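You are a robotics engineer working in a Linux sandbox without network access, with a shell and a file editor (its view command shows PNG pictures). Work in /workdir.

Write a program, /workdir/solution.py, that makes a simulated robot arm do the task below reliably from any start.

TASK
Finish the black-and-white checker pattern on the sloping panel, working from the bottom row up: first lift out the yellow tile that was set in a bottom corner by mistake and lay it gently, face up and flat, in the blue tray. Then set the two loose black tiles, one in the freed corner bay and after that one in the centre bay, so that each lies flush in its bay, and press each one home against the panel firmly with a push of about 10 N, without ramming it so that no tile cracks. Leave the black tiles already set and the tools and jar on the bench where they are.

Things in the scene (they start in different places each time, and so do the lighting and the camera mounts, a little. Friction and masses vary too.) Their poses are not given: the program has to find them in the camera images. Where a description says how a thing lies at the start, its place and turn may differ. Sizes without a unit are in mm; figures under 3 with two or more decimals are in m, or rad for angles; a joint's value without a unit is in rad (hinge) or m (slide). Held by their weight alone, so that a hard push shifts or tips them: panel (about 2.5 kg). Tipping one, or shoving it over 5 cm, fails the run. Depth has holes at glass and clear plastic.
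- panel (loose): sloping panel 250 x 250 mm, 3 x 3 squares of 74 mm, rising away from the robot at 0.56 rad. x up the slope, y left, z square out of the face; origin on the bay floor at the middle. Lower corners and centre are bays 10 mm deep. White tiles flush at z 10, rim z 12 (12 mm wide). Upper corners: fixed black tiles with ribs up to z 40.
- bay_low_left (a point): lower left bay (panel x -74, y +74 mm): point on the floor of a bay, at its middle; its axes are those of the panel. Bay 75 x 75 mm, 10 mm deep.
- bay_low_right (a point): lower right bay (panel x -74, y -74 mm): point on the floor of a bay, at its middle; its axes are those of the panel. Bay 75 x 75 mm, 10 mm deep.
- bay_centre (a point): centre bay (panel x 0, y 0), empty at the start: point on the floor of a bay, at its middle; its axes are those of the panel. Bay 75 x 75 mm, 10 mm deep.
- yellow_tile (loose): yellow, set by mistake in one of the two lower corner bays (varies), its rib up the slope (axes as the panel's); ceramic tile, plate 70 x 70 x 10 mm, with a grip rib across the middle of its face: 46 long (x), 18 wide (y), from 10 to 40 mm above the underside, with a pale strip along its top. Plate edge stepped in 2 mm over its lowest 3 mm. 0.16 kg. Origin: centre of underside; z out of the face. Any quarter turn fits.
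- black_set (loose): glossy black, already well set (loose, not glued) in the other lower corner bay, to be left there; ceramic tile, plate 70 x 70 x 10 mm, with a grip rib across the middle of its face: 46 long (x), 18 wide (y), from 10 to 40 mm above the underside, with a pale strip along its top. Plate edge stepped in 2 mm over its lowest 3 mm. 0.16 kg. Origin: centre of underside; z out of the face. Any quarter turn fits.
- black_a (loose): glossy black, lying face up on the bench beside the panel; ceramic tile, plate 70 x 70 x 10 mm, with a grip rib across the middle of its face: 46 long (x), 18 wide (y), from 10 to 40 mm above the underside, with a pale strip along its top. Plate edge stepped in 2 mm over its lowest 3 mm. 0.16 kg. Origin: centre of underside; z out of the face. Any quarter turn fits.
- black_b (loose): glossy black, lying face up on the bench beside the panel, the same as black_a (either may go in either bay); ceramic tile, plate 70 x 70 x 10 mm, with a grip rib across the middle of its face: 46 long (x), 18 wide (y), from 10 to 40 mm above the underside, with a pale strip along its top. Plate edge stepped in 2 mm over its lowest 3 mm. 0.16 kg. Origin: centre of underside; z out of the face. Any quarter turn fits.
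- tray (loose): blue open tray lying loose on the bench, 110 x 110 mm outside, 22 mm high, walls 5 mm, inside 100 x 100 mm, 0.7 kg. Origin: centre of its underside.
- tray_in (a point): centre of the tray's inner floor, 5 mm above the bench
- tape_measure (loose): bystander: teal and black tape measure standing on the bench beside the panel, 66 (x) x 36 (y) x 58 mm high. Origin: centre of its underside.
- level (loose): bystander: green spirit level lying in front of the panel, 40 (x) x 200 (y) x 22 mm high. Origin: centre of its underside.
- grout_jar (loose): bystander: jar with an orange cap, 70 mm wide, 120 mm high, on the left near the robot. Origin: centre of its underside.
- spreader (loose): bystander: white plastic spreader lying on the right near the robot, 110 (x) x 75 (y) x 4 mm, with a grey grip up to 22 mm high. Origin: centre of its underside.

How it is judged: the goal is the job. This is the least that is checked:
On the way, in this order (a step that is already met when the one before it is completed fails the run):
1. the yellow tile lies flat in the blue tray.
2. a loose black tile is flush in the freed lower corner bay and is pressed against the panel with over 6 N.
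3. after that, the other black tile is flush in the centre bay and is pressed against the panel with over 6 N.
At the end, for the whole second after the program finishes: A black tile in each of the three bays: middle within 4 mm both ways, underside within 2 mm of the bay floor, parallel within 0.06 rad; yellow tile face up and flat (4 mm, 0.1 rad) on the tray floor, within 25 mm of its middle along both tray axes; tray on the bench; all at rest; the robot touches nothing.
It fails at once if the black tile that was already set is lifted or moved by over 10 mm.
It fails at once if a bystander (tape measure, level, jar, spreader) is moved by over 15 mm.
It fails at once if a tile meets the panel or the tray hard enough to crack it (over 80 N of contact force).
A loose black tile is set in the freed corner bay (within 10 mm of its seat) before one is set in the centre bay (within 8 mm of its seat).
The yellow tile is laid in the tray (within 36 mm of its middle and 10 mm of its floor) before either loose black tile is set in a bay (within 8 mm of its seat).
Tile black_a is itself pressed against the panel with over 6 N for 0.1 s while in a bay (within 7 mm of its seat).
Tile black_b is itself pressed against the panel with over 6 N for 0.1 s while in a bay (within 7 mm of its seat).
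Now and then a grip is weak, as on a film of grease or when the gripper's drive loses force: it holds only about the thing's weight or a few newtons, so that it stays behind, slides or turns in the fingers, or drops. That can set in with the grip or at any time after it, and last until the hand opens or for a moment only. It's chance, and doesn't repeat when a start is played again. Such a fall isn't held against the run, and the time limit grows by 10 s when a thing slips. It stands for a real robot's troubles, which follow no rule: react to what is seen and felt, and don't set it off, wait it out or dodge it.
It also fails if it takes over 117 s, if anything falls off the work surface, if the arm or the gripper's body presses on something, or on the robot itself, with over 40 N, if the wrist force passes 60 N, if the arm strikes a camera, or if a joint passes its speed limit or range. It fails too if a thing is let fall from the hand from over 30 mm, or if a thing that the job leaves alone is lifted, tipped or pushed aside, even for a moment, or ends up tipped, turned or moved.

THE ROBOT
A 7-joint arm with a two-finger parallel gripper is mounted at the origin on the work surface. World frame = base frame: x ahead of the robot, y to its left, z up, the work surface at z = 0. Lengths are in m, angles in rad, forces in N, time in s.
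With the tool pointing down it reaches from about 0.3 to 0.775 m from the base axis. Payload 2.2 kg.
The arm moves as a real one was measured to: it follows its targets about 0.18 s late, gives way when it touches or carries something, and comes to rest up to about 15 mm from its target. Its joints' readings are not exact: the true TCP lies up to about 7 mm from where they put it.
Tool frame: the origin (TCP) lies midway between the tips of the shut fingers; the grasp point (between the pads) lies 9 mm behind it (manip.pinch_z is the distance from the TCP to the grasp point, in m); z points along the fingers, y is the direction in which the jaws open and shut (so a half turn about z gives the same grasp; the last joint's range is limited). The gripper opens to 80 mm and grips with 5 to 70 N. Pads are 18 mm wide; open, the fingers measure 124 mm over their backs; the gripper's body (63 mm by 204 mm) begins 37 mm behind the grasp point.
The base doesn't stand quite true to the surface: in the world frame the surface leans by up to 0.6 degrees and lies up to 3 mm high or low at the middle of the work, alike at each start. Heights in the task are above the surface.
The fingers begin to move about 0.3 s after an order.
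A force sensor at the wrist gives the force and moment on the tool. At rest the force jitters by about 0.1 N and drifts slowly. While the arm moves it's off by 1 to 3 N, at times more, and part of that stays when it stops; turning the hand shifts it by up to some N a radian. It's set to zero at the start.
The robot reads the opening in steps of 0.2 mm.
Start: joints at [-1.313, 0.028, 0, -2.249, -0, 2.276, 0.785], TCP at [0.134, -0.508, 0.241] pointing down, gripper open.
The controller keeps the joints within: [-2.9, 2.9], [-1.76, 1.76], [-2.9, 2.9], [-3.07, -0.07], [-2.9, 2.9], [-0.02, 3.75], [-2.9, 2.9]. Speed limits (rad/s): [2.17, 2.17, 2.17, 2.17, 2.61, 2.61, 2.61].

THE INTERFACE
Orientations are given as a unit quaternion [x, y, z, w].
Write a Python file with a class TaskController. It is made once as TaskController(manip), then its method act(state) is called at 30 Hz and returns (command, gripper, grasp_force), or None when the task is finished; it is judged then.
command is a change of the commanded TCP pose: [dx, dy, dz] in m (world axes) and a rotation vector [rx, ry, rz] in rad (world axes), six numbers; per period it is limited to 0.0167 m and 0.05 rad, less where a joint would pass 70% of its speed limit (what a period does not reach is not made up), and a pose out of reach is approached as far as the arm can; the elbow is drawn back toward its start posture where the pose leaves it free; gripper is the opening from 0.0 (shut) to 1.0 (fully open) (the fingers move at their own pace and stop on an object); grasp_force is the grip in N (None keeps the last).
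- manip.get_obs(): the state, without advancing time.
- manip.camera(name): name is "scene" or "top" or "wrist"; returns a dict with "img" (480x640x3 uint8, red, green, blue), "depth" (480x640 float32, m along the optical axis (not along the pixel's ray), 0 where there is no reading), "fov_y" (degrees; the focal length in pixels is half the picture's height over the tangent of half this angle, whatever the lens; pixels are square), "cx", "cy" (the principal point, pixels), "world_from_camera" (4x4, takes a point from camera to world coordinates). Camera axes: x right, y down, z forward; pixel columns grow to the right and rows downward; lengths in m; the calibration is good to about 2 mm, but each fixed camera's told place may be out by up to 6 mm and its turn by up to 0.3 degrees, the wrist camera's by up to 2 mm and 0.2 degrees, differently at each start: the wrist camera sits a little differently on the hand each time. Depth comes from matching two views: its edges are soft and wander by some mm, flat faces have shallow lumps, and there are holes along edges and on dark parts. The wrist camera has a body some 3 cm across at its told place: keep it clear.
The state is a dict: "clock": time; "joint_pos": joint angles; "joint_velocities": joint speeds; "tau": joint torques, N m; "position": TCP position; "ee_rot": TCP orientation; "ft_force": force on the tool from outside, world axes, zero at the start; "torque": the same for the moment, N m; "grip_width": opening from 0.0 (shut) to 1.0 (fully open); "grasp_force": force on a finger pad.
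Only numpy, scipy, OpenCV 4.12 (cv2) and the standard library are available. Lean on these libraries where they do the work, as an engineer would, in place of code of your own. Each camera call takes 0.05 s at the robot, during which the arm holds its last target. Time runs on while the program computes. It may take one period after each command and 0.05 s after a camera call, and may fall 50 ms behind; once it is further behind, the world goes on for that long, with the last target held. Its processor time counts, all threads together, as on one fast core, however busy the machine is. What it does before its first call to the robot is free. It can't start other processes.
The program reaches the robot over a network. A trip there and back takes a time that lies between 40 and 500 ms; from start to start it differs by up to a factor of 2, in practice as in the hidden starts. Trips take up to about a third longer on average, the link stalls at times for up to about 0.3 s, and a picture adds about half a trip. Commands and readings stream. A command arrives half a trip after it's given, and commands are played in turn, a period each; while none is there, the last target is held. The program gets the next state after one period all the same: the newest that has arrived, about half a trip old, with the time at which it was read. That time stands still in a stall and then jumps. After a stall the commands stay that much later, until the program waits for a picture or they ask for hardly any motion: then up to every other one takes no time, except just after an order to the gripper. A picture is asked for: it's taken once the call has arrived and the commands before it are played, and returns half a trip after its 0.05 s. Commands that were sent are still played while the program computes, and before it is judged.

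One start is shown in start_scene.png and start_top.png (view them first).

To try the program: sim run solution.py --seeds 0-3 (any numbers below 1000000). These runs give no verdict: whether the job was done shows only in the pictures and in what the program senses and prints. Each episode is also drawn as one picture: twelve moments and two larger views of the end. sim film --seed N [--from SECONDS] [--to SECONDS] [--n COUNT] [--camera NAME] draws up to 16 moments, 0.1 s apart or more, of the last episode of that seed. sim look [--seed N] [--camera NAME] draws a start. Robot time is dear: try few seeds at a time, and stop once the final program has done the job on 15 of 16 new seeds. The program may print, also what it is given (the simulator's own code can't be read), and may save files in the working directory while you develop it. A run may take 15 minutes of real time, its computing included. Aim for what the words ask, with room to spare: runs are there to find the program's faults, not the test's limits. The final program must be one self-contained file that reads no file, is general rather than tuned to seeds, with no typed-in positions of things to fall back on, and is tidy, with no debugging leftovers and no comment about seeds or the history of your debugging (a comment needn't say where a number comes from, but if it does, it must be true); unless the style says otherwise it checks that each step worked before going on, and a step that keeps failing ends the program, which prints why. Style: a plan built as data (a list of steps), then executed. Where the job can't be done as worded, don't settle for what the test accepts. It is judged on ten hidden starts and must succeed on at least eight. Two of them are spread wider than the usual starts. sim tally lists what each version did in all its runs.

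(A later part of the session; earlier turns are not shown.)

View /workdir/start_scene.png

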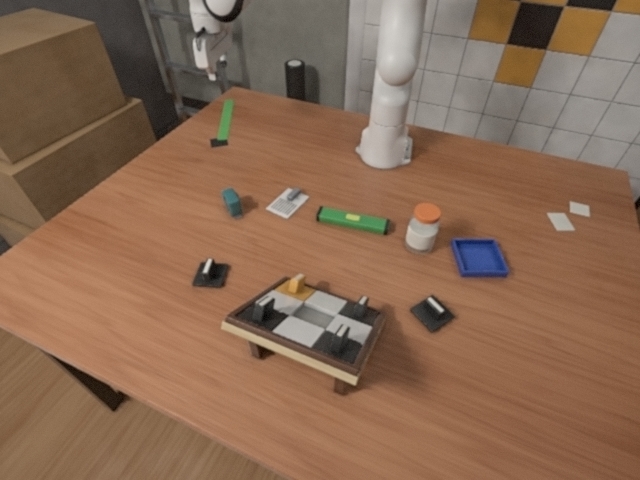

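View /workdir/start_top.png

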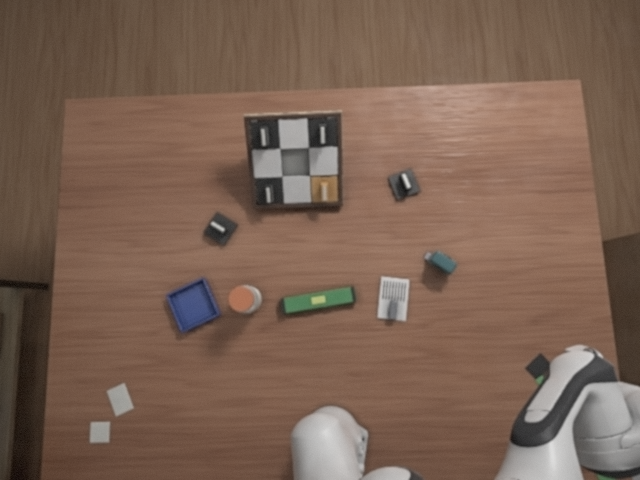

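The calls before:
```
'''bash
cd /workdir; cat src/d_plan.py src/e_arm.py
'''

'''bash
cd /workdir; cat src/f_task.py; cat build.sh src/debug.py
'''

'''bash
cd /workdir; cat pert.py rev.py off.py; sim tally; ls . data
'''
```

```text
# ---------------------------------------------------------------- the arm's geometry

LINKS = [(0, 0.333, 0), (0, 0, -1), (0, 0.316, 1), (0.0825, 0, 1), (-0.0825, 0.384, -1), (0, 0, 1), (0.088, 0, 1)]
LINK_POSES = np.array([turn(x=quarters * np.pi / 2) @ shift(a, 0, d) for a, d, quarters in LINKS])
FLANGE_TO_TCP = pose((0, 0, -np.pi / 4), (0, 0, 0.2192))
JOINT_LOW = np.array([-2.9, -1.76, -2.9, -3.07, -2.9, -0.02, -2.9])
JOINT_HIGH = np.array([2.9, 1.76, 2.9, -0.07, 2.9, 3.75, 2.9])
ELBOW_JOINTS = np.array([0, 1, 1, 1, 1, 1, 0])   # joints that the robot draws back to their start
ELBOW_RATE = 0.5                                 # ... by this share a second
STRETCHED_ELBOW = -0.7
STEADY_WRIST = 2.85                              # as joint 6 nears a half turn, the elbow begins to wander
FULL_OPENING = 0.08


def box_points(low, high, step=0.012):
    """Points on the surface of a box."""
    points = grid(*(np.linspace(a, b, int((b - a) / step) + 2) for a, b in zip(low, high)))
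    return points[np.any(np.isclose(points, low) | np.isclose(points, high), axis=1)]


HAND = np.vstack([
    box_points((-0.032, -0.103, -0.11), (0.032, 0.103, -0.046)),       # gripper body
    box_points((-0.044, -0.044, -0.167), (0.044, 0.09, -0.112), 0.02),  # last link
    box_points((0.055, -0.04, -0.106), (0.085, -0.01, -0.076)),         # camera
    box_points((-0.01, -0.055, -0.046), (0.01, 0.055, -0.03)),          # backs of the fingers
])
FINGERTIPS = patch((0.01, 0.05), 0.0, 0.01)
WRIST_SWEEP = patch((0.1, 0.1), -0.167, 0.02)
FOREARM = {4: box_points((-0.05, -0.05, -0.1), (0.05, 0.11, 0.04), 0.025),
           5: box_points((-0.04, -0.048, -0.04), (0.125, 0.0, 0.05), 0.025)}
TILE_UNDERSIDE = patch((PLATE_HALF,) * 2, 0.0, 0.012)


def kinematics(q):
    """The links' poses, the tool's pose and its Jacobian."""
    spins = np.tile(np.eye(4), (7, 1, 1))
    spins[:, 0, 0] = spins[:, 1, 1] = np.cos(q)
    spins[:, 1, 0], spins[:, 0, 1] = np.sin(q), -np.sin(q)
    links = LINK_POSES @ spins
    for i in range(1, 7):
        links[i] = links[i - 1] @ links[i]
    tool = links[6] @ FLANGE_TO_TCP
    axes = links[:, :3, 2]
    return links, tool, np.vstack([np.cross(axes, tool[:3, 3] - links[:, :3, 3]).T, axes.T])


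def joint_step(q, goal, home, pull):
    """Joints nearer to `goal` as the robot would move them, and how far off the tool was."""
    _, tool, jacobian = kinematics(q)
    error = difference(goal, tool)
    inverse = jacobian.T @ np.linalg.inv(jacobian @ jacobian.T + 1e-4 * np.eye(6))
    step = inverse @ error + (np.eye(7) - inverse @ jacobian) @ (pull * ELBOW_JOINTS * (home - q))
    return q + step / max(1.0, np.abs(step).max() / 0.5), np.linalg.norm(error[:3])


def joint_room(q):
    return np.minimum(q - JOINT_LOW, JOINT_HIGH - q).min()


def to_polar(T):
    """(radius, azimuth, height, two tilts, yaw) of a tool pose; the yaw is the one the last joint can take."""
    azimuth = np.arctan2(T[1, 3], T[0, 3])
    axis = np.cross((0, 0, -1), T[:3, 2])
    lean = axis / np.sinc(np.arccos(np.clip(-T[2, 2], -1, 1)) / np.pi)
    upright = pose(-lean) @ T
    middle = azimuth + np.pi / 4
    yaw = middle + (np.arctan2(upright[1, 0], upright[0, 0]) - middle + np.pi) % (2 * np.pi) - np.pi
    return np.array([np.hypot(*T[:2, 3]), azimuth, T[2, 3], lean[0], lean[1], yaw])


def from_polar(rows):
    radius, azimuth, height, lean_x, lean_y, yaw = np.atleast_2d(rows).T
    T = np.tile(np.eye(4), (len(radius), 1, 1))
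    down = Rotation.from_euler("xz", np.c_[np.full_like(yaw, np.pi), yaw])
    T[:, :3, :3] = (Rotation.from_rotvec(np.c_[lean_x, lean_y, 0 * yaw]) * down).as_matrix()
    T[:, :3, 3] = np.c_[radius * np.cos(azimuth), radius * np.sin(azimuth), height]
    return T


# ---------------------------------------------------------------- planning

TRAVEL_MARGIN = 0.025
TRAVEL_SPEED, TRAVEL_TURN, TRAVEL_JOINT_SPEED = 0.32, 1.1, 1.15
EASE = 0.5                           # seconds over which a move speeds up or slows down


def pose_cost(goal, away, chart, home):
    """How awkward it is to come to a tool pose from the offset `away`: little clearance or joint room."""
    _, azimuth, _, _, _, yaw = to_polar(goal)
    q = np.array([azimuth, 0.3, 0, -2.2, 0, 2.5, azimuth - yaw + np.pi / 4])
    cost = 0.0
    for T, pulls in ((shift(*away) @ goal, [0, 0, 0.3, 0.3, 0.3, 0.3, 0, 0, 0]), (goal, [0.2, 0, 0])):
        for pull in pulls:
            q, miss = joint_step(q, T, home, pull)
        room = min(joint_room(q), STRETCHED_ELBOW - q[3])
        cost += 2000 * miss + 60 * max(0.0, 0.25 - room) + 0.7 * (abs(q[2]) + abs(q[4]))
        cost += 60 * max(0.0, q[5] - STEADY_WRIST) ** 2
    links = kinematics(q)[0]
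    points = np.vstack([apply(goal, HAND), *(apply(links[i], part) for i, part in FOREARM.items())])
    return cost + np.interp(chart.clearance(points), (-0.03, 0.0, 0.01, 0.018, 0.03), (200, 80, 20, 4, 0))


def upper_hull(values):
    """The lowest concave curve over evenly spaced values."""
    u = np.arange(len(values))
    floor = values.min() - 1
    corners = ConvexHull(np.c_[np.r_[u, u[0], u[-1]], np.r_[values, floor, floor]]).vertices
    corners = np.sort(corners[corners < len(u)])
    return np.interp(u, corners, values[corners])


def ease(rows, durations):
    """Rows resampled at the control rate and smoothed; it takes durations[i] from row i to the next."""
    times = np.r_[0, np.cumsum(np.maximum(durations, 1e-6))]
    window = round(EASE / DT)
    clock = np.arange(1 - window, np.ceil(times[-1] / DT) + window) * DT
    return np.stack([np.convolve(np.interp(clock, times, column), np.ones(window) / window, "valid")
                     for column in rows.T], axis=1)


def plan_route(start, goal, q, home, chart, held):
    """Tool poses, one a period, from `start` to `goal` or to as near above it as is surely clear.

    The route stays low, and a held tile is taken over bare bench where that is possible.
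    """
    load = np.zeros((0, 3)) if held is None else apply(held, TILE_UNDERSIDE)
    body = np.vstack([HAND[::2], FINGERTIPS, WRIST_SWEEP, load])
    grown = chart.grown(TRAVEL_MARGIN)
    a, b = to_polar(start), to_polar(goal)
    u = np.linspace(0, 1, 30)
    routes = []
    for bulge in 0, -0.05, -0.1, -0.15, -0.2, -0.27, 0.06:
        rows = a + u[:, None] * (b - a)
        rows[:, 0] = np.maximum(rows[:, 0] + bulge * np.sin(np.pi * u), min(a[0], b[0], 0.33))
        points = apply(from_polar(rows), body)
        rows[:, 2] = upper_hull(rows[:, 2] + np.maximum(0, (grown.at(points) - points[..., 2]).max(1)))
        path = from_polar(rows)
        steps = np.linalg.norm(np.diff(path[:, :3, 3], axis=0), axis=1)
        wrist_radius = np.linalg.norm((path @ inv(FLANGE_TO_TCP))[:, :2, 3], axis=1)
        cost = steps.sum() + rows[0, 2] + rows[-1, 2] + 15 * np.maximum(0.39 - wrist_radius, 0).mean()
        if held is not None:
            over_things = (chart.at(apply(path, load)) > 0.018).mean(1)
            cost += steps @ (2 * over_things + 6 * rows[:, 2])[1:]
        routes.append((cost, bulge, rows))

    for lift, (_, _, rows) in product((0, 0.1), sorted(routes)):
        rows = rows + np.outer(np.sin(np.pi * u), (0, 0, lift, 0, 0, 0))
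        rising = rows[0, 2] - a[2] > 0.015
        rows = np.vstack([a, rows[0], rows])
        path = from_polar(rows)
        joints, durations = [q], []
        for i, (before, T) in enumerate(zip(path, path[1:])):
            move = difference(T, before)
            duration = max(np.linalg.norm(move[:3]) / TRAVEL_SPEED, np.linalg.norm(move[3:]) / TRAVEL_TURN)
            ahead, miss = joint_step(joint_step(joints[-1], T, home, ELBOW_RATE * duration)[0], T, home, 0)
            if miss > 0.02 or joint_room(ahead) < min(0.04, joint_room(q) - 0.01):
                break
            pause = 0.6 * EASE if i == 1 and rising else 0.0
            durations.append(max(duration, np.abs(ahead - joints[-1]).max() / TRAVEL_JOINT_SPEED, pause))
            joints.append(ahead)
        else:
            return from_polar(ease(rows, durations))
    raise StepFailed("no route is within the arm's reach")


# ---------------------------------------------------------------- moving the arm

GRIP_FORCE = 50.0
TOUCH_FORCE, LIGHT_FORCE, BUMP_FORCE = 2.5, 4.0, 18.0
SERVO_GAIN, TURN_GAIN = 4.0, 1.5     # 1/s

# The arm's response, fitted to logged motions: springs to the target, and dry friction in the joints.
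TOOL_SPRINGS = np.diag([350.0] * 3 + [12.0] * 3)
JOINT_SPRINGS = np.diag([40.0, 35.0, 40.0, 25.0, 35.0, 24.0, 10.0])
JOINT_FRICTION = np.array([0.55, 1.4, 0.88, 1.28, 1.0, 0.48, 0.53])
FRICTION_SHARE = 0.85                # how much of the friction is made up for
REVERSAL = 0.002                     # rad of a joint's wanted motion over which that is brought in
TRIM_SHARE = np.repeat([0.2, 0.0], 3)  # the weight of feedback in that wanted motion
DEAD_TIME, SETTLING = 0.11, 0.11


class Arm:
    """The robot's readings, and its motions as generators of commands."""

    def __init__(self, manip, state):
        self.manip = manip
        self.home = np.array(state["joint_pos"])
        self.opening = FULL_OPENING
        self.grip = None             # the fingers' width on the held tile
        self.trip = 0.3              # there and back over the network
        self.stale = 0               # periods since a new reading came
        self.backlog = 0             # periods by which a stall may have put the commands back
        self.heading = np.zeros(7)   # the way each joint was last sent, from -1 to 1
        self.lead = np.zeros(6)      # how far the target is kept ahead to overcome friction
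        self.sent = deque([np.zeros(6)] * 45, maxlen=45)
        self.forces = deque(maxlen=24)
        self.clock = None
        self.read(state)

    def read(self, state):
        self.stale = self.stale + 1 if state["clock"] == self.clock else 0
        self.backlog = max(self.backlog, self.stale)
        self.clock = state["clock"]
        self.q = np.array(state["joint_pos"])
        self.tool = pose(Rotation.from_quat(state["ee_rot"]).as_rotvec(), state["position"])
        self.force = np.array(state["ft_force"])
        self.forces.append(self.force)
        self.width = state["grip_width"] * FULL_OPENING

    def compliance(self):
        """The Jacobian, and how far the tool's target must lead for a unit torque at each joint."""
        jacobian = kinematics(self.q)[2]
        return jacobian, jacobian @ np.linalg.inv(jacobian.T @ TOOL_SPRINGS @ jacobian + JOINT_SPRINGS)

    def stiffness(self, axis):
        """N/m of commanded travel against something hard; on the high side, so that a push does not overshoot."""
        jacobian, lead = self.compliance()
        return 1.25 * axis @ np.linalg.inv(lead[:3] @ jacobian[:3].T) @ axis

    def against_friction(self, step):
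        """What must be added to a step so that no joint sticks when it is to turn the other way."""
        jacobian, lead = self.compliance()
        wanted = jacobian.T @ np.linalg.solve(jacobian @ jacobian.T + 1e-4 * np.eye(6), step)
        self.heading = np.clip(self.heading + np.clip(wanted / REVERSAL, -0.4, 0.4), -1, 1)
        before, self.lead = self.lead, lead @ (FRICTION_SHARE * JOINT_FRICTION * self.heading)
        return self.lead - before

    def send(self, step, course=None, guard=True):
        """One period's motion; afterwards, check the grip and that nothing was run into.

        Friction is made up for along `course`, which is the step itself unless given.
        """
        self.sent.appendleft(step)
        course = step if course is None else course
        if course.any():
            step = step + self.against_friction(course)
        yield step, self.opening / FULL_OPENING, GRIP_FORCE
        if self.grip is not None and self.width < self.grip - 0.008:
            self.grip = None
            raise StepFailed("the tile slipped out of the fingers")
        if guard and np.linalg.norm(self.force - self.forces[0]) > BUMP_FORCE:
            for step in list(self.sent)[:30]:
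                yield from self.send(-step, guard=False)
            raise StepFailed("the hand ran into something")

    def pending(self):
        """The motion that is commanded but does not show in the readings yet."""
        age = np.arange(len(self.sent)) * DT - (self.trip + self.backlog * DT + DEAD_TIME)
        return np.exp(-np.maximum(age, 0) / SETTLING) @ np.array(self.sent)

    def expected(self):
        """Where the tool will come to rest."""
        pending = self.pending()
        T = pose(pending[3:]) @ self.tool
        T[:3, 3] = self.tool[:3, 3] + pending[:3]
        return T

    def wait(self, seconds):
        for _ in range(round(seconds / DT)):
            yield from self.send(np.zeros(6), guard=False)

    def picture(self, name):
        view = View(self.manip.camera(name))
        self.sent.extendleft([np.zeros(6)] * (round(1.5 * self.trip / DT) + self.backlog + 3))
        self.backlog = 0
        self.read(self.manip.get_obs())
        return view

    def play(self, path):
        for before, T in zip(path, path[1:]):
            yield from self.send(difference(T, before))

    def glide(self, offset, speed, guard=True):
        """Move the tool by a world offset, without feedback."""
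        rows = ease(np.array([np.zeros(3), offset]), [np.linalg.norm(offset) / speed])
        for step in np.diff(rows, axis=0):
            yield from self.send(np.r_[step, 0, 0, 0], guard=guard)

    def steer(self, goal, axis):
        """The expected height over `goal` along `axis`, the expected distance from that line, and a step onto it."""
        error = difference(goal, self.tool) - self.pending()
        height = -error[:3] @ axis
        error[:3] += height * axis
        step = np.r_[SERVO_GAIN * error[:3], TURN_GAIN * error[3:]]
        step /= max(1.0, np.linalg.norm(step[:3]) / 0.08, np.linalg.norm(step[3:]) / 0.5)
        return height, np.linalg.norm(error[:3]), step * DT

    def approach(self, goal, axis, tolerance, patience=2.0):
        """Come down `axis` onto `goal`, within a funnel that narrows to `tolerance`.

        The fast part never goes further than the height at the outset, whatever the link's delay.
        """
        to_go = self.steer(goal, axis)[0]
        waited = 0.0
        while waited < patience:
            height, off, trim = self.steer(goal, axis)
            room = min(height, to_go) - 3 * max(off - tolerance, 0)
            speed = np.clip(0.009 + 2.0 * room, 0.005, 0.055) if height > 0 else -0.02 * (height < -0.006)
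            to_go -= speed * DT
            down = np.r_[-speed * DT * axis, 0, 0, 0]
            yield from self.send(down + trim, down + TRIM_SHARE * trim)
            error = difference(goal, self.tool)
            along = error[:3] @ axis
            if (height < 0.0005 and abs(along) < 0.006 and np.linalg.norm(error[3:]) < 0.03
                    and max(off, np.linalg.norm(error[:3] - along * axis)) < tolerance):
                return
            waited += DT * (speed < 0.008)
        if np.linalg.norm(error[:3]) > 0.008:
            raise StepFailed("the hand did not get to where it was sent")

    def push(self, goal, axis, force, hold=0.0, seat=np.inf):
        """Come slowly down `axis` onto `goal` and push there with `force` for the time `hold`.

        If it is stopped more than `seat` short, it only leans lightly while it steers on.
        Returns the last force, and whether the goal was reached.
        """
        rest = np.median(list(self.forces)[-6:], axis=0)
        stiffness = self.stiffness(axis)
        held = caught = 0.0
        for _ in range(round(9 / DT)):
            push = (self.force - rest) @ axis
            short = (self.tool[:3, 3] - goal[:3, 3]) @ axis
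            touching, down_home = push > TOUCH_FORCE, short < seat
            held = held + DT * (self.stale == 0) if down_home and push > force - 1 else 0.0
            caught += DT * (touching and not down_home)
            if held > hold or caught > 2.0:
                return push, down_home
            if short < -0.016:
                break
            height, _, trim = self.steer(goal, axis)
            trim *= not (touching and down_home)
            wanted = force if down_home else LIGHT_FORCE
            coming = -stiffness * self.pending()[:3] @ axis
            speed = np.clip(SERVO_GAIN * (wanted - push - coming) / stiffness, -0.015, 0.02)
            if not touching:
                speed = 0.013 if height > 0.002 else 6.0 / stiffness
            down = np.r_[-speed * DT * axis, 0, 0, 0]
            yield from self.send(down + trim, (down + TRIM_SHARE * trim) * (not touching), guard=False)
        raise StepFailed("the tile met nothing to rest on")

    def unload(self, axis, force):
        """Take back most of the travel that a push of `force` has wound into the arm."""
        stiffness = self.stiffness(axis)
        for _ in range(10):
            yield from self.send(np.r_[0.08 * axis * force / stiffness, 0, 0, 0], np.zeros(6), guard=False)

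    def close(self, width):
        """Shut the fingers on something of this width."""
        self.opening = 0.0
        widths = deque(maxlen=4)
        for _ in range(round(2.5 / DT)):
            yield from self.wait(DT)
            if not self.stale:
                widths.append(self.width)
            if len(widths) == 4 and self.width < width + 0.006 and np.ptp(widths) < 0.0005:
                break
        if abs(self.width - width) > 0.004:
            raise StepFailed(f"the fingers shut to {self.width * 1000:.0f} mm, not on the rib")
        self.grip = self.width

    def open(self, width):
        self.grip, self.opening = None, width
        for _ in range(round(2.5 / DT)):
            if self.width > width - 0.006:
                return
            yield from self.wait(DT)
        raise StepFailed("the fingers did not open")
```

```text
# ---------------------------------------------------------------- the task

GRASP_HEIGHT = 0.027                 # of the grasp point over the tile's underside
GRASP_PITCHES = (0.25, 0.1, 0.4, -0.05, 0.5)  # leaning the hand toward its camera eases the wrist at the panel
JAW_PLAY = 0.024                     # how much wider than the rib the fingers open
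TRAY_OPENING = 0.059                 # opened any wider, they could wedge between the tray's walls
HOVER = 0.055
PRESS_FORCE = 10.0
MAX_TRIES = 6
HOPELESS = 150.0                     # a grasp of this cost is out of reach or well inside something
PARK = np.array([0.5, 1.31, 0.26, 0, 0, 1.31])
QUARTERS = [turn(z=k * np.pi / 2) for k in range(4)]

Job = namedtuple("Job", "colour place")
Step = namedtuple("Step", "action job")
Grasp = namedtuple("Grasp", "tool width")    # the tool's pose in the tile's frame; the rib's width between the jaws

TO_TRAY, TO_CORNER, TO_CENTRE = Job("yellow", "tray"), Job("black", "corner bay"), Job("black", "centre bay")
PLAN = [
    Step("survey", None),
    *(Step(action, TO_TRAY) for action in ("find", "grasp", "carry", "lay", "release", "check")),
    *(Step(action, TO_CORNER) for action in ("find", "grasp", "carry", "press_home", "release", "check")),
    *(Step(action, TO_CENTRE) for action in ("find", "grasp", "carry", "press_home", "release", "check")),
]


class TaskController:
    """Executes PLAN. When a step fails, its job is begun again from its first step."""

    def __init__(self, manip):
        self.manip = manip
        self.arm = self.commands = None
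        self.tile = None             # where the tile of the present job was last seen lying
        self.held = None             # its pose in the tool frame, from the grasp until it is let go

    def act(self, state):
        if self.arm is None:
            self.arm = Arm(self.manip, state)
            self.commands = self.execute(PLAN)
        else:
            self.arm.read(state)
        return next(self.commands, None)

    def execute(self, plan):
        failures = dict.fromkeys((step.job for step in plan), 0)
        index = 0
        while index < len(plan):
            action, job = plan[index]
            try:
                yield from getattr(self, action)(job)
                index += 1
            except StepFailed as reason:
                name = f"{action} ({job.colour} tile to {job.place})" if job else action
                print(f"{self.arm.clock:.1f} s: {name} failed: {reason}")
                failures[job] += 1
                if failures[job] == MAX_TRIES:
                    print(f"Giving up after {MAX_TRIES} tries: {reason}")
                    return
                index = [step.job for step in plan].index(job)
        print(f"Finished after {self.arm.clock:.1f} s")

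    # ------------------------------------------------------------ steps

    def survey(self, _):
        """Find everything in the fixed cameras' pictures."""
        arm = self.arm
        yield from arm.wait(DT)
        views, clocks = [], []
        for name in "wrist", "top", "scene":
            views.append(arm.picture(name))
            clocks.append(arm.clock)
        arm.trip = np.clip((np.diff(clocks).min() - 0.05) / 1.5, 0.04, 0.6)
        self.camera_to_tool = inv(views[0].pose) @ arm.tool
        self.top_ray = np.array([0, -views[0].centre[1] / views[0].focal, 1])
        top, scene = Scan(views[1]), Scan(views[2])
        self.bench = (top.bench + scene.bench) / 2
        self.chart = HeightMap.from_scans([top, scene], self.bench)
        self.panel = top.panel()
        self.chart_aligned = False

        corners = [shift(-SQUARE, y) for y in (SQUARE, -SQUARE)]
        colours = [top.view.colours(apply(self.panel @ corner, PLATE)).mean(0) for corner in corners]
        corners = [corners[i] for i in np.argsort([blue - red for red, _, blue in colours])]
        self.bays = {"corner bay": corners[0], "centre bay": np.eye(4)}
        self.set_tiles = [corners[1], shift(SQUARE, SQUARE), shift(SQUARE, -SQUARE)]

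        trays, tiles = [], []
        for scan in top, scene:
            if not trays or trays[0].support < 0.7:
                trays = sorted(filter(None, [*trays, scan.tray()]), key=lambda fit: -fit.support)
            sure = [fit.pose for fit in tiles if fit.support > 0.75]
            if len(sure) < 2:
                tiles += scan.tiles("black", self.panel, [self.panel @ T for T in self.set_tiles] + sure)
        self.loose = []
        for fit in sorted(tiles, key=lambda fit: -fit.support):
            if len(self.loose) < 2 and all(distance(fit.pose, T) > 0.05 for T in self.loose):
                self.loose.append(fit.pose)
        if not trays or len(self.loose) < 2:
            raise StepFailed("the tray or a loose black tile is not in sight")
        self.tray = trays[0].pose

    def find(self, job):
        """Choose the job's tile; after a failure, free the hand and look where the tile has got to."""
        if self.tile is not None:
            if self.arm.grip is not None:
                yield from self.put_back()
            yield from self.search(job)
        elif job.colour == "yellow":
            self.tile = self.panel @ self.bays["corner bay"]
        else:
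            if len(self.loose) == 2:
                self.loose.sort(key=lambda T: self.choose_grasp(job, T)[0] - self.choose_grasp(TO_CENTRE, T)[0])
            self.tile = self.loose.pop(0)

    def grasp(self, job):
        """Measure the tile from above, take it by its rib and lift it off."""
        arm = self.arm
        cost, grasp = self.choose_grasp(job, self.tile)
        self.grip = grasp
        if cost > HOPELESS:
            raise StepFailed("there is no room for the hand at the tile")
        arm.opening = self.opening()
        print("DBG grasp", round(grasp.width * 1e3), np.arccos(-grasp.tool[2, 2]).round(2), self.tile[:2, 3].round(3))
        yield from self.travel(self.viewpoint(self.tile, self.tile @ grasp.tool, PLATE_HALF))
        view = yield from self.look()
        if on_panel(self.panel, self.tile[:3, 3]):
            offset = inv(self.panel) @ self.tile
            self.measure_panel(view, 0.025)
            self.tile = self.panel @ offset
        fit = locate_tile(view, job.colour, self.tile, self.panel, 0.025, 0.2, self.solids(view))
        if fit.support < 0.5:
            raise StepFailed("the tile is not where it was seen")
        self.tile = fit.pose
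        up = self.tile[:3, 2]
        yield from arm.approach(self.tile @ grasp.tool, up, 0.002)
        yield from arm.close(grasp.width)
        self.held = inv(grasp.tool)
        self.chart = self.chart.without(self.tile, PLATE_HALF + 0.008)
        yield from arm.glide(up * HOVER, 0.08)

    def carry(self, job):
        """Bring the tile over its place, and measure both."""
        self.placing = self.choose_placing(job, self.held)[1]
        half = TRAY_HALF if job.place == "tray" else BAY_HALF
        yield from self.travel(self.viewpoint(self.target(job), self.goal(job), half))
        yield from self.measure(job, 0.025)

    def lay(self, job):
        """Lower the tile until it rests on the tray's floor."""
        for _ in range(3):
            yield from self.arm.approach(self.goal(job, 0.007), self.tray[:3, 2], 0.004)
            if (yield from self.seat(job, LIGHT_FORCE, hold=0.0, within=0.007)):
                return
        raise StepFailed("the tile does not go into the tray")

    def press_home(self, job):
        """Line the tile up on the way down, lower it into its bay and press it."""
        for _ in range(3):
            yield from self.arm.approach(self.goal(job, 0.016), self.panel[:3, 2], 0.0018)
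            if (yield from self.seat(job, PRESS_FORCE, hold=0.5, within=0.003)):
                print(f"{self.arm.clock:.1f} s: pressed with {self.load:.1f} N")
                return
        raise StepFailed("the tile does not go into its bay")

    def seat(self, job, force, hold, within):
        """Push the tile onto its place. If it catches on an edge, lift it and measure anew."""
        arm, up = self.arm, self.target(job)[:3, 2]
        self.load, seated = yield from arm.push(self.goal(job), up, force, hold, within)
        if not seated:
            print(f"{arm.clock:.1f} s: the tile caught on the edge of the {job.place}")
            yield from arm.unload(up, self.load)
            yield from arm.glide(up * 0.04, 0.08, guard=False)
            yield from self.carry(job)
        return seated

    def release(self, job):
        self.tile = self.target(job) @ self.placing
        yield from self.let_go(self.tile[:3, 2])

    def check(self, job):
        """Look whether the tile lies as it should."""
        view = yield from self.look()
        self.measure_place(job, view, 0.008, TILE.solids(self.tile))
        fit = locate_tile(view, job.colour, self.tile, self.panel, 0.015, 0.2, self.solids(view))
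        if fit.support < 0.5:
            raise StepFailed("the tile is not to be seen in its place")
        self.tile = fit.pose
        offset = inv(self.target(job)) @ self.tile
        aside, rise, lean = np.abs(offset[:2, 3]).max(), offset[2, 3], tilt(offset)
        most = (0.02, 0.003, 0.07) if job.place == "tray" else (0.0045, 0.0018, 0.045)
        report = f"{aside * 1000:.1f} mm off the middle, {rise * 1000:.1f} mm high, tilted {lean:.3f} rad"
        if np.any(np.array([aside, rise, lean]) > most):
            raise StepFailed(f"the tile lies {report}")
        print(f"{self.arm.clock:.1f} s: {job.colour} tile in the {job.place}: {report}")
        if job.place in self.bays:
            self.set_tiles.append(self.bays[job.place])
        self.chart.add_tile(self.tile)
        self.tile = None

    # ------------------------------------------------------------ choosing poses

    def target(self, job):
        """Where the middle of the tile's underside belongs."""
        return self.tray @ shift(z=TRAY_FLOOR) if job.place == "tray" else self.panel @ self.bays[job.place]

    def goal(self, job, height=0.0):
        """The tool pose that puts the held tile at this height over its place."""
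        return self.target(job) @ shift(z=height) @ self.placing @ inv(self.held)

    def choose_placing(self, job, held):
        """The cost of the best quarter turn for a tile held so, and that turn."""
        target = self.target(job)
        turns = QUARTERS
        if job.place != "tray":
            turns = [max(QUARTERS, key=lambda quarter: (quarter @ inv(held))[0, 0])]
        chart = self.chart.without(target, PLATE_HALF + 0.01)
        yaw = to_polar(self.arm.tool)[5]
        options = []
        for quarter in turns:
            tool = target @ quarter @ inv(held)
            cost = pose_cost(tool, target[:3, 2] * HOVER, chart, self.arm.home)
            options.append((cost + 0.6 * abs(to_polar(tool)[5] - yaw), quarter))
        return min(options, key=lambda option: option[0])

    def choose_grasp(self, job, tile):
        """The cost and the Grasp whose turn and pitch leave most room, at the tile and at its place."""
        chart = self.chart.without(tile, PLATE_HALF + 0.02)
        best = np.inf, None
        for rank, pitch in enumerate(GRASP_PITCHES):
            tool = shift(z=GRASP_HEIGHT) @ turn(y=pitch) @ turn(x=np.pi) @ shift(z=self.manip.pinch_z)
            later, placing = self.choose_placing(job, inv(tool))
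            yaws = np.array([to_polar(T)[5] for T in (self.arm.tool, self.target(job) @ placing @ tool)])
            for k, quarter in enumerate(QUARTERS):
                goal, lengthwise = tile @ quarter @ tool, k % 2
                cost = later + 0.3 * rank + 0.4 * np.abs(to_polar(goal)[5] - yaws).sum()
                cost += lengthwise * (30.0 if distance(tile, self.tray) < 0.075 else 3.0)
                if cost < best[0]:
                    cost += pose_cost(goal, tile[:3, 2] * HOVER, chart, self.arm.home)
                if cost < best[0]:
                    best = cost, Grasp(quarter @ tool, 2 * RIB_HALF[1 - lengthwise])
        return best

    def viewpoint(self, place, goal, half):
        """The tool pose over `goal` from which the wrist camera sees well past the edge of a thing at `place`."""
        over = shift(z=HOVER) @ inv(place) @ goal
        camera = over @ inv(self.camera_to_tool)
        ray = camera[:3, :3] @ self.top_ray
        ahead = over[:3, 0] * (1, 1, 0) / np.linalg.norm(over[:2, 0])
        seen_to = (camera[:3, 3] - ray * camera[2, 3] / ray[2]) @ ahead
        return place @ shift(*ahead * max(0.0, half + 0.02 - seen_to)) @ over

    def travel(self, goal):
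        arm = self.arm
        yield from arm.play(plan_route(arm.expected(), goal, arm.q, arm.home, self.chart, self.held))

    # ------------------------------------------------------------ measuring with the wrist camera

    def look(self):
        yield from self.arm.wait(0.25)
        return self.arm.picture("wrist")

    def solids(self, view):
        """What may hide a shape from the wrist camera: the fingers, a held tile, the set tiles' ribs."""
        tool, gap = view.pose @ self.camera_to_tool, self.arm.width / 2
        solids = [Box(tool @ side, np.array([-0.013, gap - 0.002, -0.05]), np.array([0.013, gap + 0.024, 0.002]))
                  for side in QUARTERS[::2]]
        return solids + [TILE.solids(self.panel @ T)[1] for T in self.set_tiles]

    def measure_panel(self, view, within, solids=()):
        fit = view.locate(PANEL, self.panel, within, 0.1, [*self.solids(view), *solids], lean=0.02)
        if fit.support < 0.5:
            raise StepFailed("the panel is not where it was seen")
        if not self.chart_aligned:
            error = shift(*(fit.pose - self.panel)[:2, 3])
            self.chart.origin = self.chart.origin + error[:2, 3]
            self.loose = [error @ T for T in self.loose]
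            self.tray = error @ self.tray
            self.chart_aligned = True
        self.panel = fit.pose

    def measure_place(self, job, view, within, solids=()):
        if job.place != "tray":
            return self.measure_panel(view, within, solids)
        fit = view.locate(TRAY, self.tray, within, 0.1, [*self.solids(view), *solids], lean=0.01)
        if fit.support < 0.4:
            raise StepFailed("the tray is not where it was seen")
        self.tray = fit.pose

    def measure_held(self, job, view):
        """Measure how the tile sits in the fingers. It can slide and pivot between the pads."""
        tool, solids = view.pose @ self.camera_to_tool, self.solids(view)
        shape, pads = FREE_TILE[job.colour], inv(self.held) @ shift(z=-self.manip.pinch_z)
        jaw = np.abs(self.held[1, :3])
        slack = np.r_[0.006 - 0.004 * jaw, 0.006 + 0.06 * jaw]
        near = poses(grid(span(0.006, 0.0015), [0], span(0.006, 0.0015)), grid([0], span(0.06, 0.06), [0]))
        far = poses(grid(span(0.015, 0.0025), [0], np.arange(-0.005, 0.021, 0.0025)), grid([0], span(0.7, 0.07), [0]))
        sideways = poses(grid([0], span(0.003, 0.0005), [0]), np.zeros((1, 3)))
        face = view.faces(shape, tool @ self.held, solids)[0]
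        fit = Fit(tool @ self.held, 0.0)
        for moves in near, far:
            if fit.support < 0.6:
                trials = tool @ self.held @ pads @ moves @ inv(pads)
                T = trials[np.argmax(view.depth_match(face, trials, 0.002))]
                T = view.search(shape, T, pads @ sideways @ inv(pads), 0.001, solids)
                fit = max(fit, view.refine(shape, T, slack, solids, reach=0.002), key=lambda fit: fit.support)
        if fit.support < 0.4:
            raise StepFailed("the tile is not to be seen in the fingers")
        self.held = inv(tool) @ fit.pose
        return fit.pose

    def measure(self, job, within):
        """Measure the held tile and its place in one picture."""
        view = yield from self.look()
        tile = self.measure_held(job, view)
        slip = self.held @ self.grip.tool
        print("DBG slip", (difference(inv(self.held), self.grip.tool) * 1e3).round(1))
        if job.place != "tray" and (distance(inv(self.held), self.grip.tool) > 0.011 or tilt(slip) > 0.2):
            raise StepFailed("the tile has slid or turned in the fingers")
        self.measure_place(job, view, within, TILE.solids(tile))

    # ------------------------------------------------------------ letting go and recovering

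    def opening(self):
        """How far to open the fingers round the tile's rib."""
        opening = self.grip.width + JAW_PLAY
        return min(opening, TRAY_OPENING) if distance(self.tile, self.tray) < 0.075 else opening

    def let_go(self, up):
        """Take the load off while the fingers open, then draw back."""
        arm = self.arm
        self.held, arm.grip, arm.opening = None, None, self.opening()
        yield from arm.unload(up, self.load)
        yield from arm.open(arm.opening)
        yield from arm.glide(up * HOVER, 0.12, guard=False)

    def put_back(self):
        """Set a badly held tile down where it was taken from."""
        arm, up = self.arm, self.tile[:3, 2]
        goal = self.tile @ self.grip.tool
        sag = max(0.0, -apply(inv(self.tile) @ goal @ self.held, TILE_UNDERSIDE)[:, 2].min())
        yield from self.travel(shift(*up * (HOVER + sag)) @ goal)
        yield from arm.approach(shift(*up * (0.006 + sag)) @ goal, up, 0.003)
        self.load, _ = yield from arm.push(goal, up, LIGHT_FORCE)
        yield from self.let_go(up)

    def search(self, job):
        """Look for the tile: under the hand, from higher up, and then with the arm out of the way."""
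        arm = self.arm
        last = self.tile if self.held is None else arm.tool @ self.held
        self.held = None
        yield from arm.open(self.opening())
        if (arm.tool[:3, 3] - self.tile[:3, 3]) @ self.tile[:3, 2] < HOVER and distance(arm.tool, self.tile) < 0.08:
            yield from arm.glide(self.tile[:3, 2] * 0.04, 0.12, guard=False)
        yield from arm.open(FULL_OPENING)
        known = [self.panel @ T for T in self.set_tiles] + self.loose
        over = arm.tool.copy()
        over[:3, 3] = last[:3, 3] + 0.05 * over[:3, 0]
        high = to_polar(over) * (1, 1, 0, 0, 0, 1) + (0, 0, 0.24, 0, 0, 0)
        high[0] = np.clip(high[0], 0.38, 0.68)
        side = np.sign(high[1]) or 1.0
        for where, cameras in (None, ["wrist"]), (high, ["wrist"]), (PARK * (1, side, 1, 1, 1, side), ["top", "scene"]):
            if where is not None:
                yield from self.travel(from_polar(where)[0])
            yield from arm.wait(0.25)
            for name in cameras:
                scan = Scan(arm.picture(name), self.bench if name == "wrist" else None)
                fits = scan.tiles(job.colour, self.panel, known)
                if fits:
                    self.tile = min((fit.pose for fit in fits), key=lambda T: distance(T, last))
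                    return
        raise StepFailed("the tile is nowhere to be seen lying face up")
cd /workdir; cat src/a_head.py src/b_vision.py src/c_layout.py src/d_plan.py src/e_arm.py src/f_task.py > solution.py
cat solution.py src/debug.py > dbg.py


# ---- development wrapper: logs everything
import pickle, time, traceback, hashlib, sys
_Base = TaskController
_LOG = dict(ticks=[], pics=[], ev=[])
def _ev(*a):
    _LOG['ev'].append(a)
def _wrap(cls, name, fmt):
    f = getattr(cls, name)
    def g(self, *a, **k):
        r = f(self, *a, **k); fmt(self, a, r); return r
    setattr(cls, name, g)
_wrap(View, 'refine', lambda s, a, r: _ev('fit', len(_LOG['pics']) - 1, {id(TILE): 'TILE', id(FREE_TILE['black']): 'FREE_TILE["black"]', id(FREE_TILE['yellow']): 'FREE_TILE["yellow"]', id(PANEL): 'PANEL', id(TRAY): 'TRAY'}[id(a[0])], r.pose, r.support, [tuple(b) for b in (a[3] if len(a) > 3 else [])], s.pose))
class _M:
    def __init__(s, m): s.m = m; s.pinch_z = m.pinch_z
    def get_obs(s): return s.m.get_obs()
    def camera(s, n):
        r = s.m.camera(n); _LOG['pics'].append((n, r, len(_LOG['ticks']))); return r
class TaskController(_Base):
    def __init__(s, m):
        super().__init__(_M(m)); s.n = 0
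    def save(s):
        h = hashlib.md5(_LOG['pics'][1][1]['world_from_camera'].tobytes()).hexdigest()[:6]
        _LOG['trip'] = s.arm.trip
        pickle.dump(_LOG, open(f'/workdir/data/r_{h}.pkl', 'wb')); print('log', h, 'trip %.2f' % s.arm.trip)
    def act(s, st):
        try:
            r = super().act(st)
        except Exception:
            print(traceback.format_exc()); r = None
        g, names, goal, axis = s.commands, [], None, None
        while g is not None and g.gi_frame is not None:
            names.append(g.gi_code.co_name); l = g.gi_frame.f_locals
            if 'axis' in l and 'goal' in l: goal, axis = l['goal'], l['axis']
            g = g.gi_yieldfrom
        _LOG['ticks'].append((st, r, '.'.join(names[1:-1]), goal, axis, s.held))
        if r is None or st['clock'] > 140:
            s.save(); return None
        if st['clock'] > 113 and not s.n:
            s.n = 1; s.save()
        return r
```

```text
import pickle,sys,time,glob
from solution import *
from multiprocessing import Pool
np.set_printoptions(precision=1,suppress=True,linewidth=170)
class M: pinch_z=.0088
def run(f):
    L=pickle.load(open(f,'rb'));T=L['ticks'];c=TaskController(M());c.arm=Arm(c.manip,T[0][0]);rng=np.random.default_rng(0)
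    c.camera_to_tool=inv(L['pics'][0][1]['world_from_camera'])@c.arm.tool;c.set_tiles=[];out=[]
    c.panel=[e for e in L['ev'] if e[2]=='PANEL'][0][3];bench=Scan(View(L['pics'][1][1])).bench
    for i,(n,s,k) in list(enumerate(L['pics']))[3:]:
        name=T[k-1][2];ev=[e for e in L['ev'] if e[1]==i]
        for e in ev:
            if e[2]=='PANEL' and e[4]>.6: c.panel=e[3]
        if n!='wrist' or 'measure' in name: continue
        te=[e for e in ev if 'TILE' in e[2] and e[4]>.5]
        if not te: continue
        te=max(te,key=lambda e:e[4]);v=View(s);c.arm.read(T[k-1][0]);sol=c.solids(v)
        col='yellow' if is_coloured(np.median(v.colours(apply(te[3],PLATE)),0),'yellow') else 'black'
        ref=locate_tile(v,col,te[3],c.panel,.005,.1,sol);bad=0
        for r in range(6):
            g=locate_tile(v,col,te[3]@shift(*rng.uniform(-1,1,3)*(.016,.016,.008))@turn(*rng.uniform(-1,1,3)*(.05,.05,.15)),c.panel,.025,.2,sol)
            if distance(g.pose,ref.pose)>.0012: bad+=1;w=(distance(g.pose,ref.pose)*1e3,g.support)
        t=time.time();known=[c.panel@shift(x,y) for x in(-.074,.074) for y in (-.074,.074) if distance(c.panel@shift(x,y),ref.pose)>.03]
        F=Scan(v,bench).tiles(col,c.panel,known);t=time.time()-t
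        d=min([distance(x.pose,ref.pose) for x in F]+[1])
        out.append((f[7:13],i,col,round(float(ref.support),2),bad,np.round(w,2) if bad else '',len(F),round(d*1e3,1),round(t,2)))
    return out
if __name__=='__main__':
  with Pool(4) as p: o=sum(p.map(run,sorted(glob.glob('data/r_*.pkl'))),[])
  print(len(o),'support',np.percentile([x[3] for x in o],[0,10,50]),'scan time',np.percentile([x[8] for x in o],[50,100]))
  for x in o:
    if x[3]<.75 or x[4] or x[7]>1.5 or x[6]>1: print(*x)
# re-run wrist fits on logged pictures
import pickle,sys,time
from solution import *
np.set_printoptions(precision=1,suppress=True,linewidth=170)
class M: pinch_z=.0088
for h in sys.argv[1:]:
    L=pickle.load(open(f'data/r_{h}.pkl','rb'));T=L['ticks'];c=TaskController(M());c.arm=Arm(c.manip,T[0][0])
    c.camera_to_tool=inv(L['pics'][0][1]['world_from_camera'])@c.arm.tool;c.set_tiles=[];nom=None
    for i,(n,s,k) in list(enumerate(L['pics']))[3:]:
        if n!='wrist': continue
        v=View(s);ev=[e for e in L['ev'] if e[1]==i];c.arm.read(T[k-1][0]);name=T[k-1][2];c.panel=np.eye(4);sol=c.solids(v);t=time.time();out=f'{h} #{i} {name[:12]:12s}'
        col='yellow' if any('yellow' in e[2] for e in ev) else 'black'
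        if 'measure' in name:
            if name.startswith('carry'): nom=T[k-1][5]
            c.held=nom;
            try: tp=c.measure_held(Job(col,''),v)
            except StepFailed as e: print(out,e);continue
            o=inv(nom)@c.held;out+=f' held {difference(o,np.eye(4))*1e3} {v.refine(FREE_TILE[col],tp,np.ones(6)*.003,sol,.002).support:.2f}';sol=sol+TILE.solids(tp)
        else:
            for e in ev:
                if 'TILE' in e[2]: te=e
            if name.startswith('check'): sol=sol+TILE.solids(te[3])
        P=None
        for e in ev:
            if e[2] in('PANEL','TRAY'):
                P=v.locate(eval(e[2]),e[3]@shift(.008,-.006,.003),.025,.1,sol,.02);out+=f' {e[2]} {P.support:.2f} d {(inv(e[3])@P.pose)[:3,3]*1e3}'
        if 'measure' not in name:
            f=v.locate(eval(te[2].replace('SUNK_','')),te[3]@shift(.012,-.01,-.004)@turn(z=.08),.025,.2,c.solids(v),.1);out+=f' tile {f.support:.2f}'
            o=inv(P.pose if P else te[3])@f.pose;out+=f' {(o[:3,3]-np.round(o[:3,3]/.074)*.074)*1e3} {o[2,:2]*1e3}'
        print(out,'%.2fs'%(time.time()-t))
import sys,time,pickle,numpy as np
import solution as S
from solution import *
np.set_printoptions(precision=3,suppress=True,linewidth=160)
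class M:
    pinch_z=.0088
    def __init__(s,d): s.d=d
    def camera(s,n): return s.d[n]
    def get_obs(s): return s.d['st']
def teleport(c,path):
    q=c.arm.q
    mr=9;mv=0
    for T in path:
        q2=joint_step(joint_step(q,T,c.arm.home,ELBOW_RATE*DT)[0],T,c.arm.home,0)[0];mv=max(mv,np.abs(q2-q).max()/DT);q=q2;mr=min(mr,joint_room(q))
    c.arm.q=q;c.arm.tool=path[-1];return mr,mv
def go(c,goal,final,chart):
    t=time.time();p=plan_route(c.arm.tool,goal,c.arm.q,c.arm.home,c.chart,c.held);t=time.time()-t
    mr,mv=teleport(c,p);up=p[-1][2,3]-goal[2,3];zmax=p[:,2,3].max()
    r2,_=teleport(c,[shift(*((goal-final)[:3,3]*u))@final for u in np.linspace(1,0,90)]);q=c.arm.q
    L=kinematics(q)[0];cl=chart.clearance(np.vstack([apply(final,HAND),*(apply(L[i],pp) for i,pp in FOREARM.items())]))
    teleport(c,[shift(*((goal-final)[:3,3]*u))@final for u in np.linspace(0,1,60)])
    return f'T {len(p)*DT:.1f} cpu {t:.2f} raised {up*1e3:.0f} zmax {zmax:.2f} room {mr:.2f}/{r2:.2f} v {mv:.1f} clear {cl*1e3:.0f} q {q.round(1)}'
for f in sys.argv[1:] if __name__=='__main__' else []:
    d=pickle.load(open(f,'rb'));c=TaskController(M(d));c.arm=Arm(c.manip,d['st']);t=time.time()
    list(c.survey(None));print(f,'survey %.2f'%(time.time()-t),c.panel[:2,3],c.bays['corner bay'][1,3],c.tray[:2,3],[T[:2,3] for T in c.loose])
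    for job in TO_TRAY,TO_CORNER,TO_CENTRE:
        c.tile=None;c.held=None;list(c.find(job));t=time.time();g=c.choose_grasp(job,c.tile)[1];t=time.time()-t
        print('  pick w%.0f p%.2f cpu %.2f'%(g.width*1e3,np.arccos(-g.tool[2,2]),t),go(c,c.viewpoint(c.tile,c.tile@g.tool,.035),c.tile@g.tool,c.chart.without(c.tile,.055)))
        c.held=inv(g.tool);c.placing=c.choose_placing(job,c.held)[1]
        print('  place                  ',go(c,c.viewpoint(c.target(job),c.goal(job),.055 if job.place=='tray' else .0375),c.goal(job),c.chart.without(c.target(job),.045)))
version 1, probe0.py: 12 runs, on seeds 0-11; peak wrist force 0 N, highest fall 0 mm, largest shift of a thing to be left alone 0 mm
version 2, probe1.py: 1 runs, on seeds 0; peak wrist force 19 N, highest fall 0 mm, largest shift of a thing to be left alone 0 mm
version 3, dbg.py: 1 runs, on seeds 2; peak wrist force 8 N, highest fall 0 mm, largest shift of a thing to be left alone 0 mm
version 4, dbg.py: 2 runs, on seeds 0,3; peak wrist force 10 N, highest fall 0 mm, largest shift of a thing to be left alone 0 mm
version 5, dbg.py: 2 runs, on seeds 0,3; peak wrist force 15 N, highest fall 0 mm, largest shift of a thing to be left alone 1 mm
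version 6, dbg.py: 4 runs, on seeds 1,4-5,10; peak wrist force 15 N, highest fall 0 mm, largest shift of a thing to be left alone 0 mm
version 7, dbg.py: 6 runs, on seeds 1,10,12-15; peak wrist force 18 N, highest fall 47 mm, largest shift of a thing to be left alone 0 mm
The program as it stands hasn't run.
.:
build.sh
common.py
data
dbg.py
fitsim.py
ident.py
loop.py
m.png
m2.png
mysim.py
off.py
pert.py
pics
probe0.py
probe1.py
rev.py
rev_0.001.txt
rev_0.0015.txt
rev_0.002.txt
rev_0.0028.txt
rev_0.txt
show.py
solution.py
src
start_scene.png
start_top.png
stress.py
sub.py
t17.txt
t22.txt
tl.py
v.py

data:
p1.pkl
r_075902.pkl
r_0b8aa0.pkl
r_23d8da.pkl
r_26430c.pkl
r_303cef.pkl
r_333291.pkl
r_49a79d.pkl
r_7ec96b.pkl
r_a4844c.pkl
r_b455b4.pkl
r_dc2b75.pkl
start0.pkl
start1.pkl
start10.pkl
start11.pkl
start2.pkl
start3.pkl
start4.pkl
start5.pkl
start6.pkl
start7.pkl
start8.pkl
start9.pkl
```

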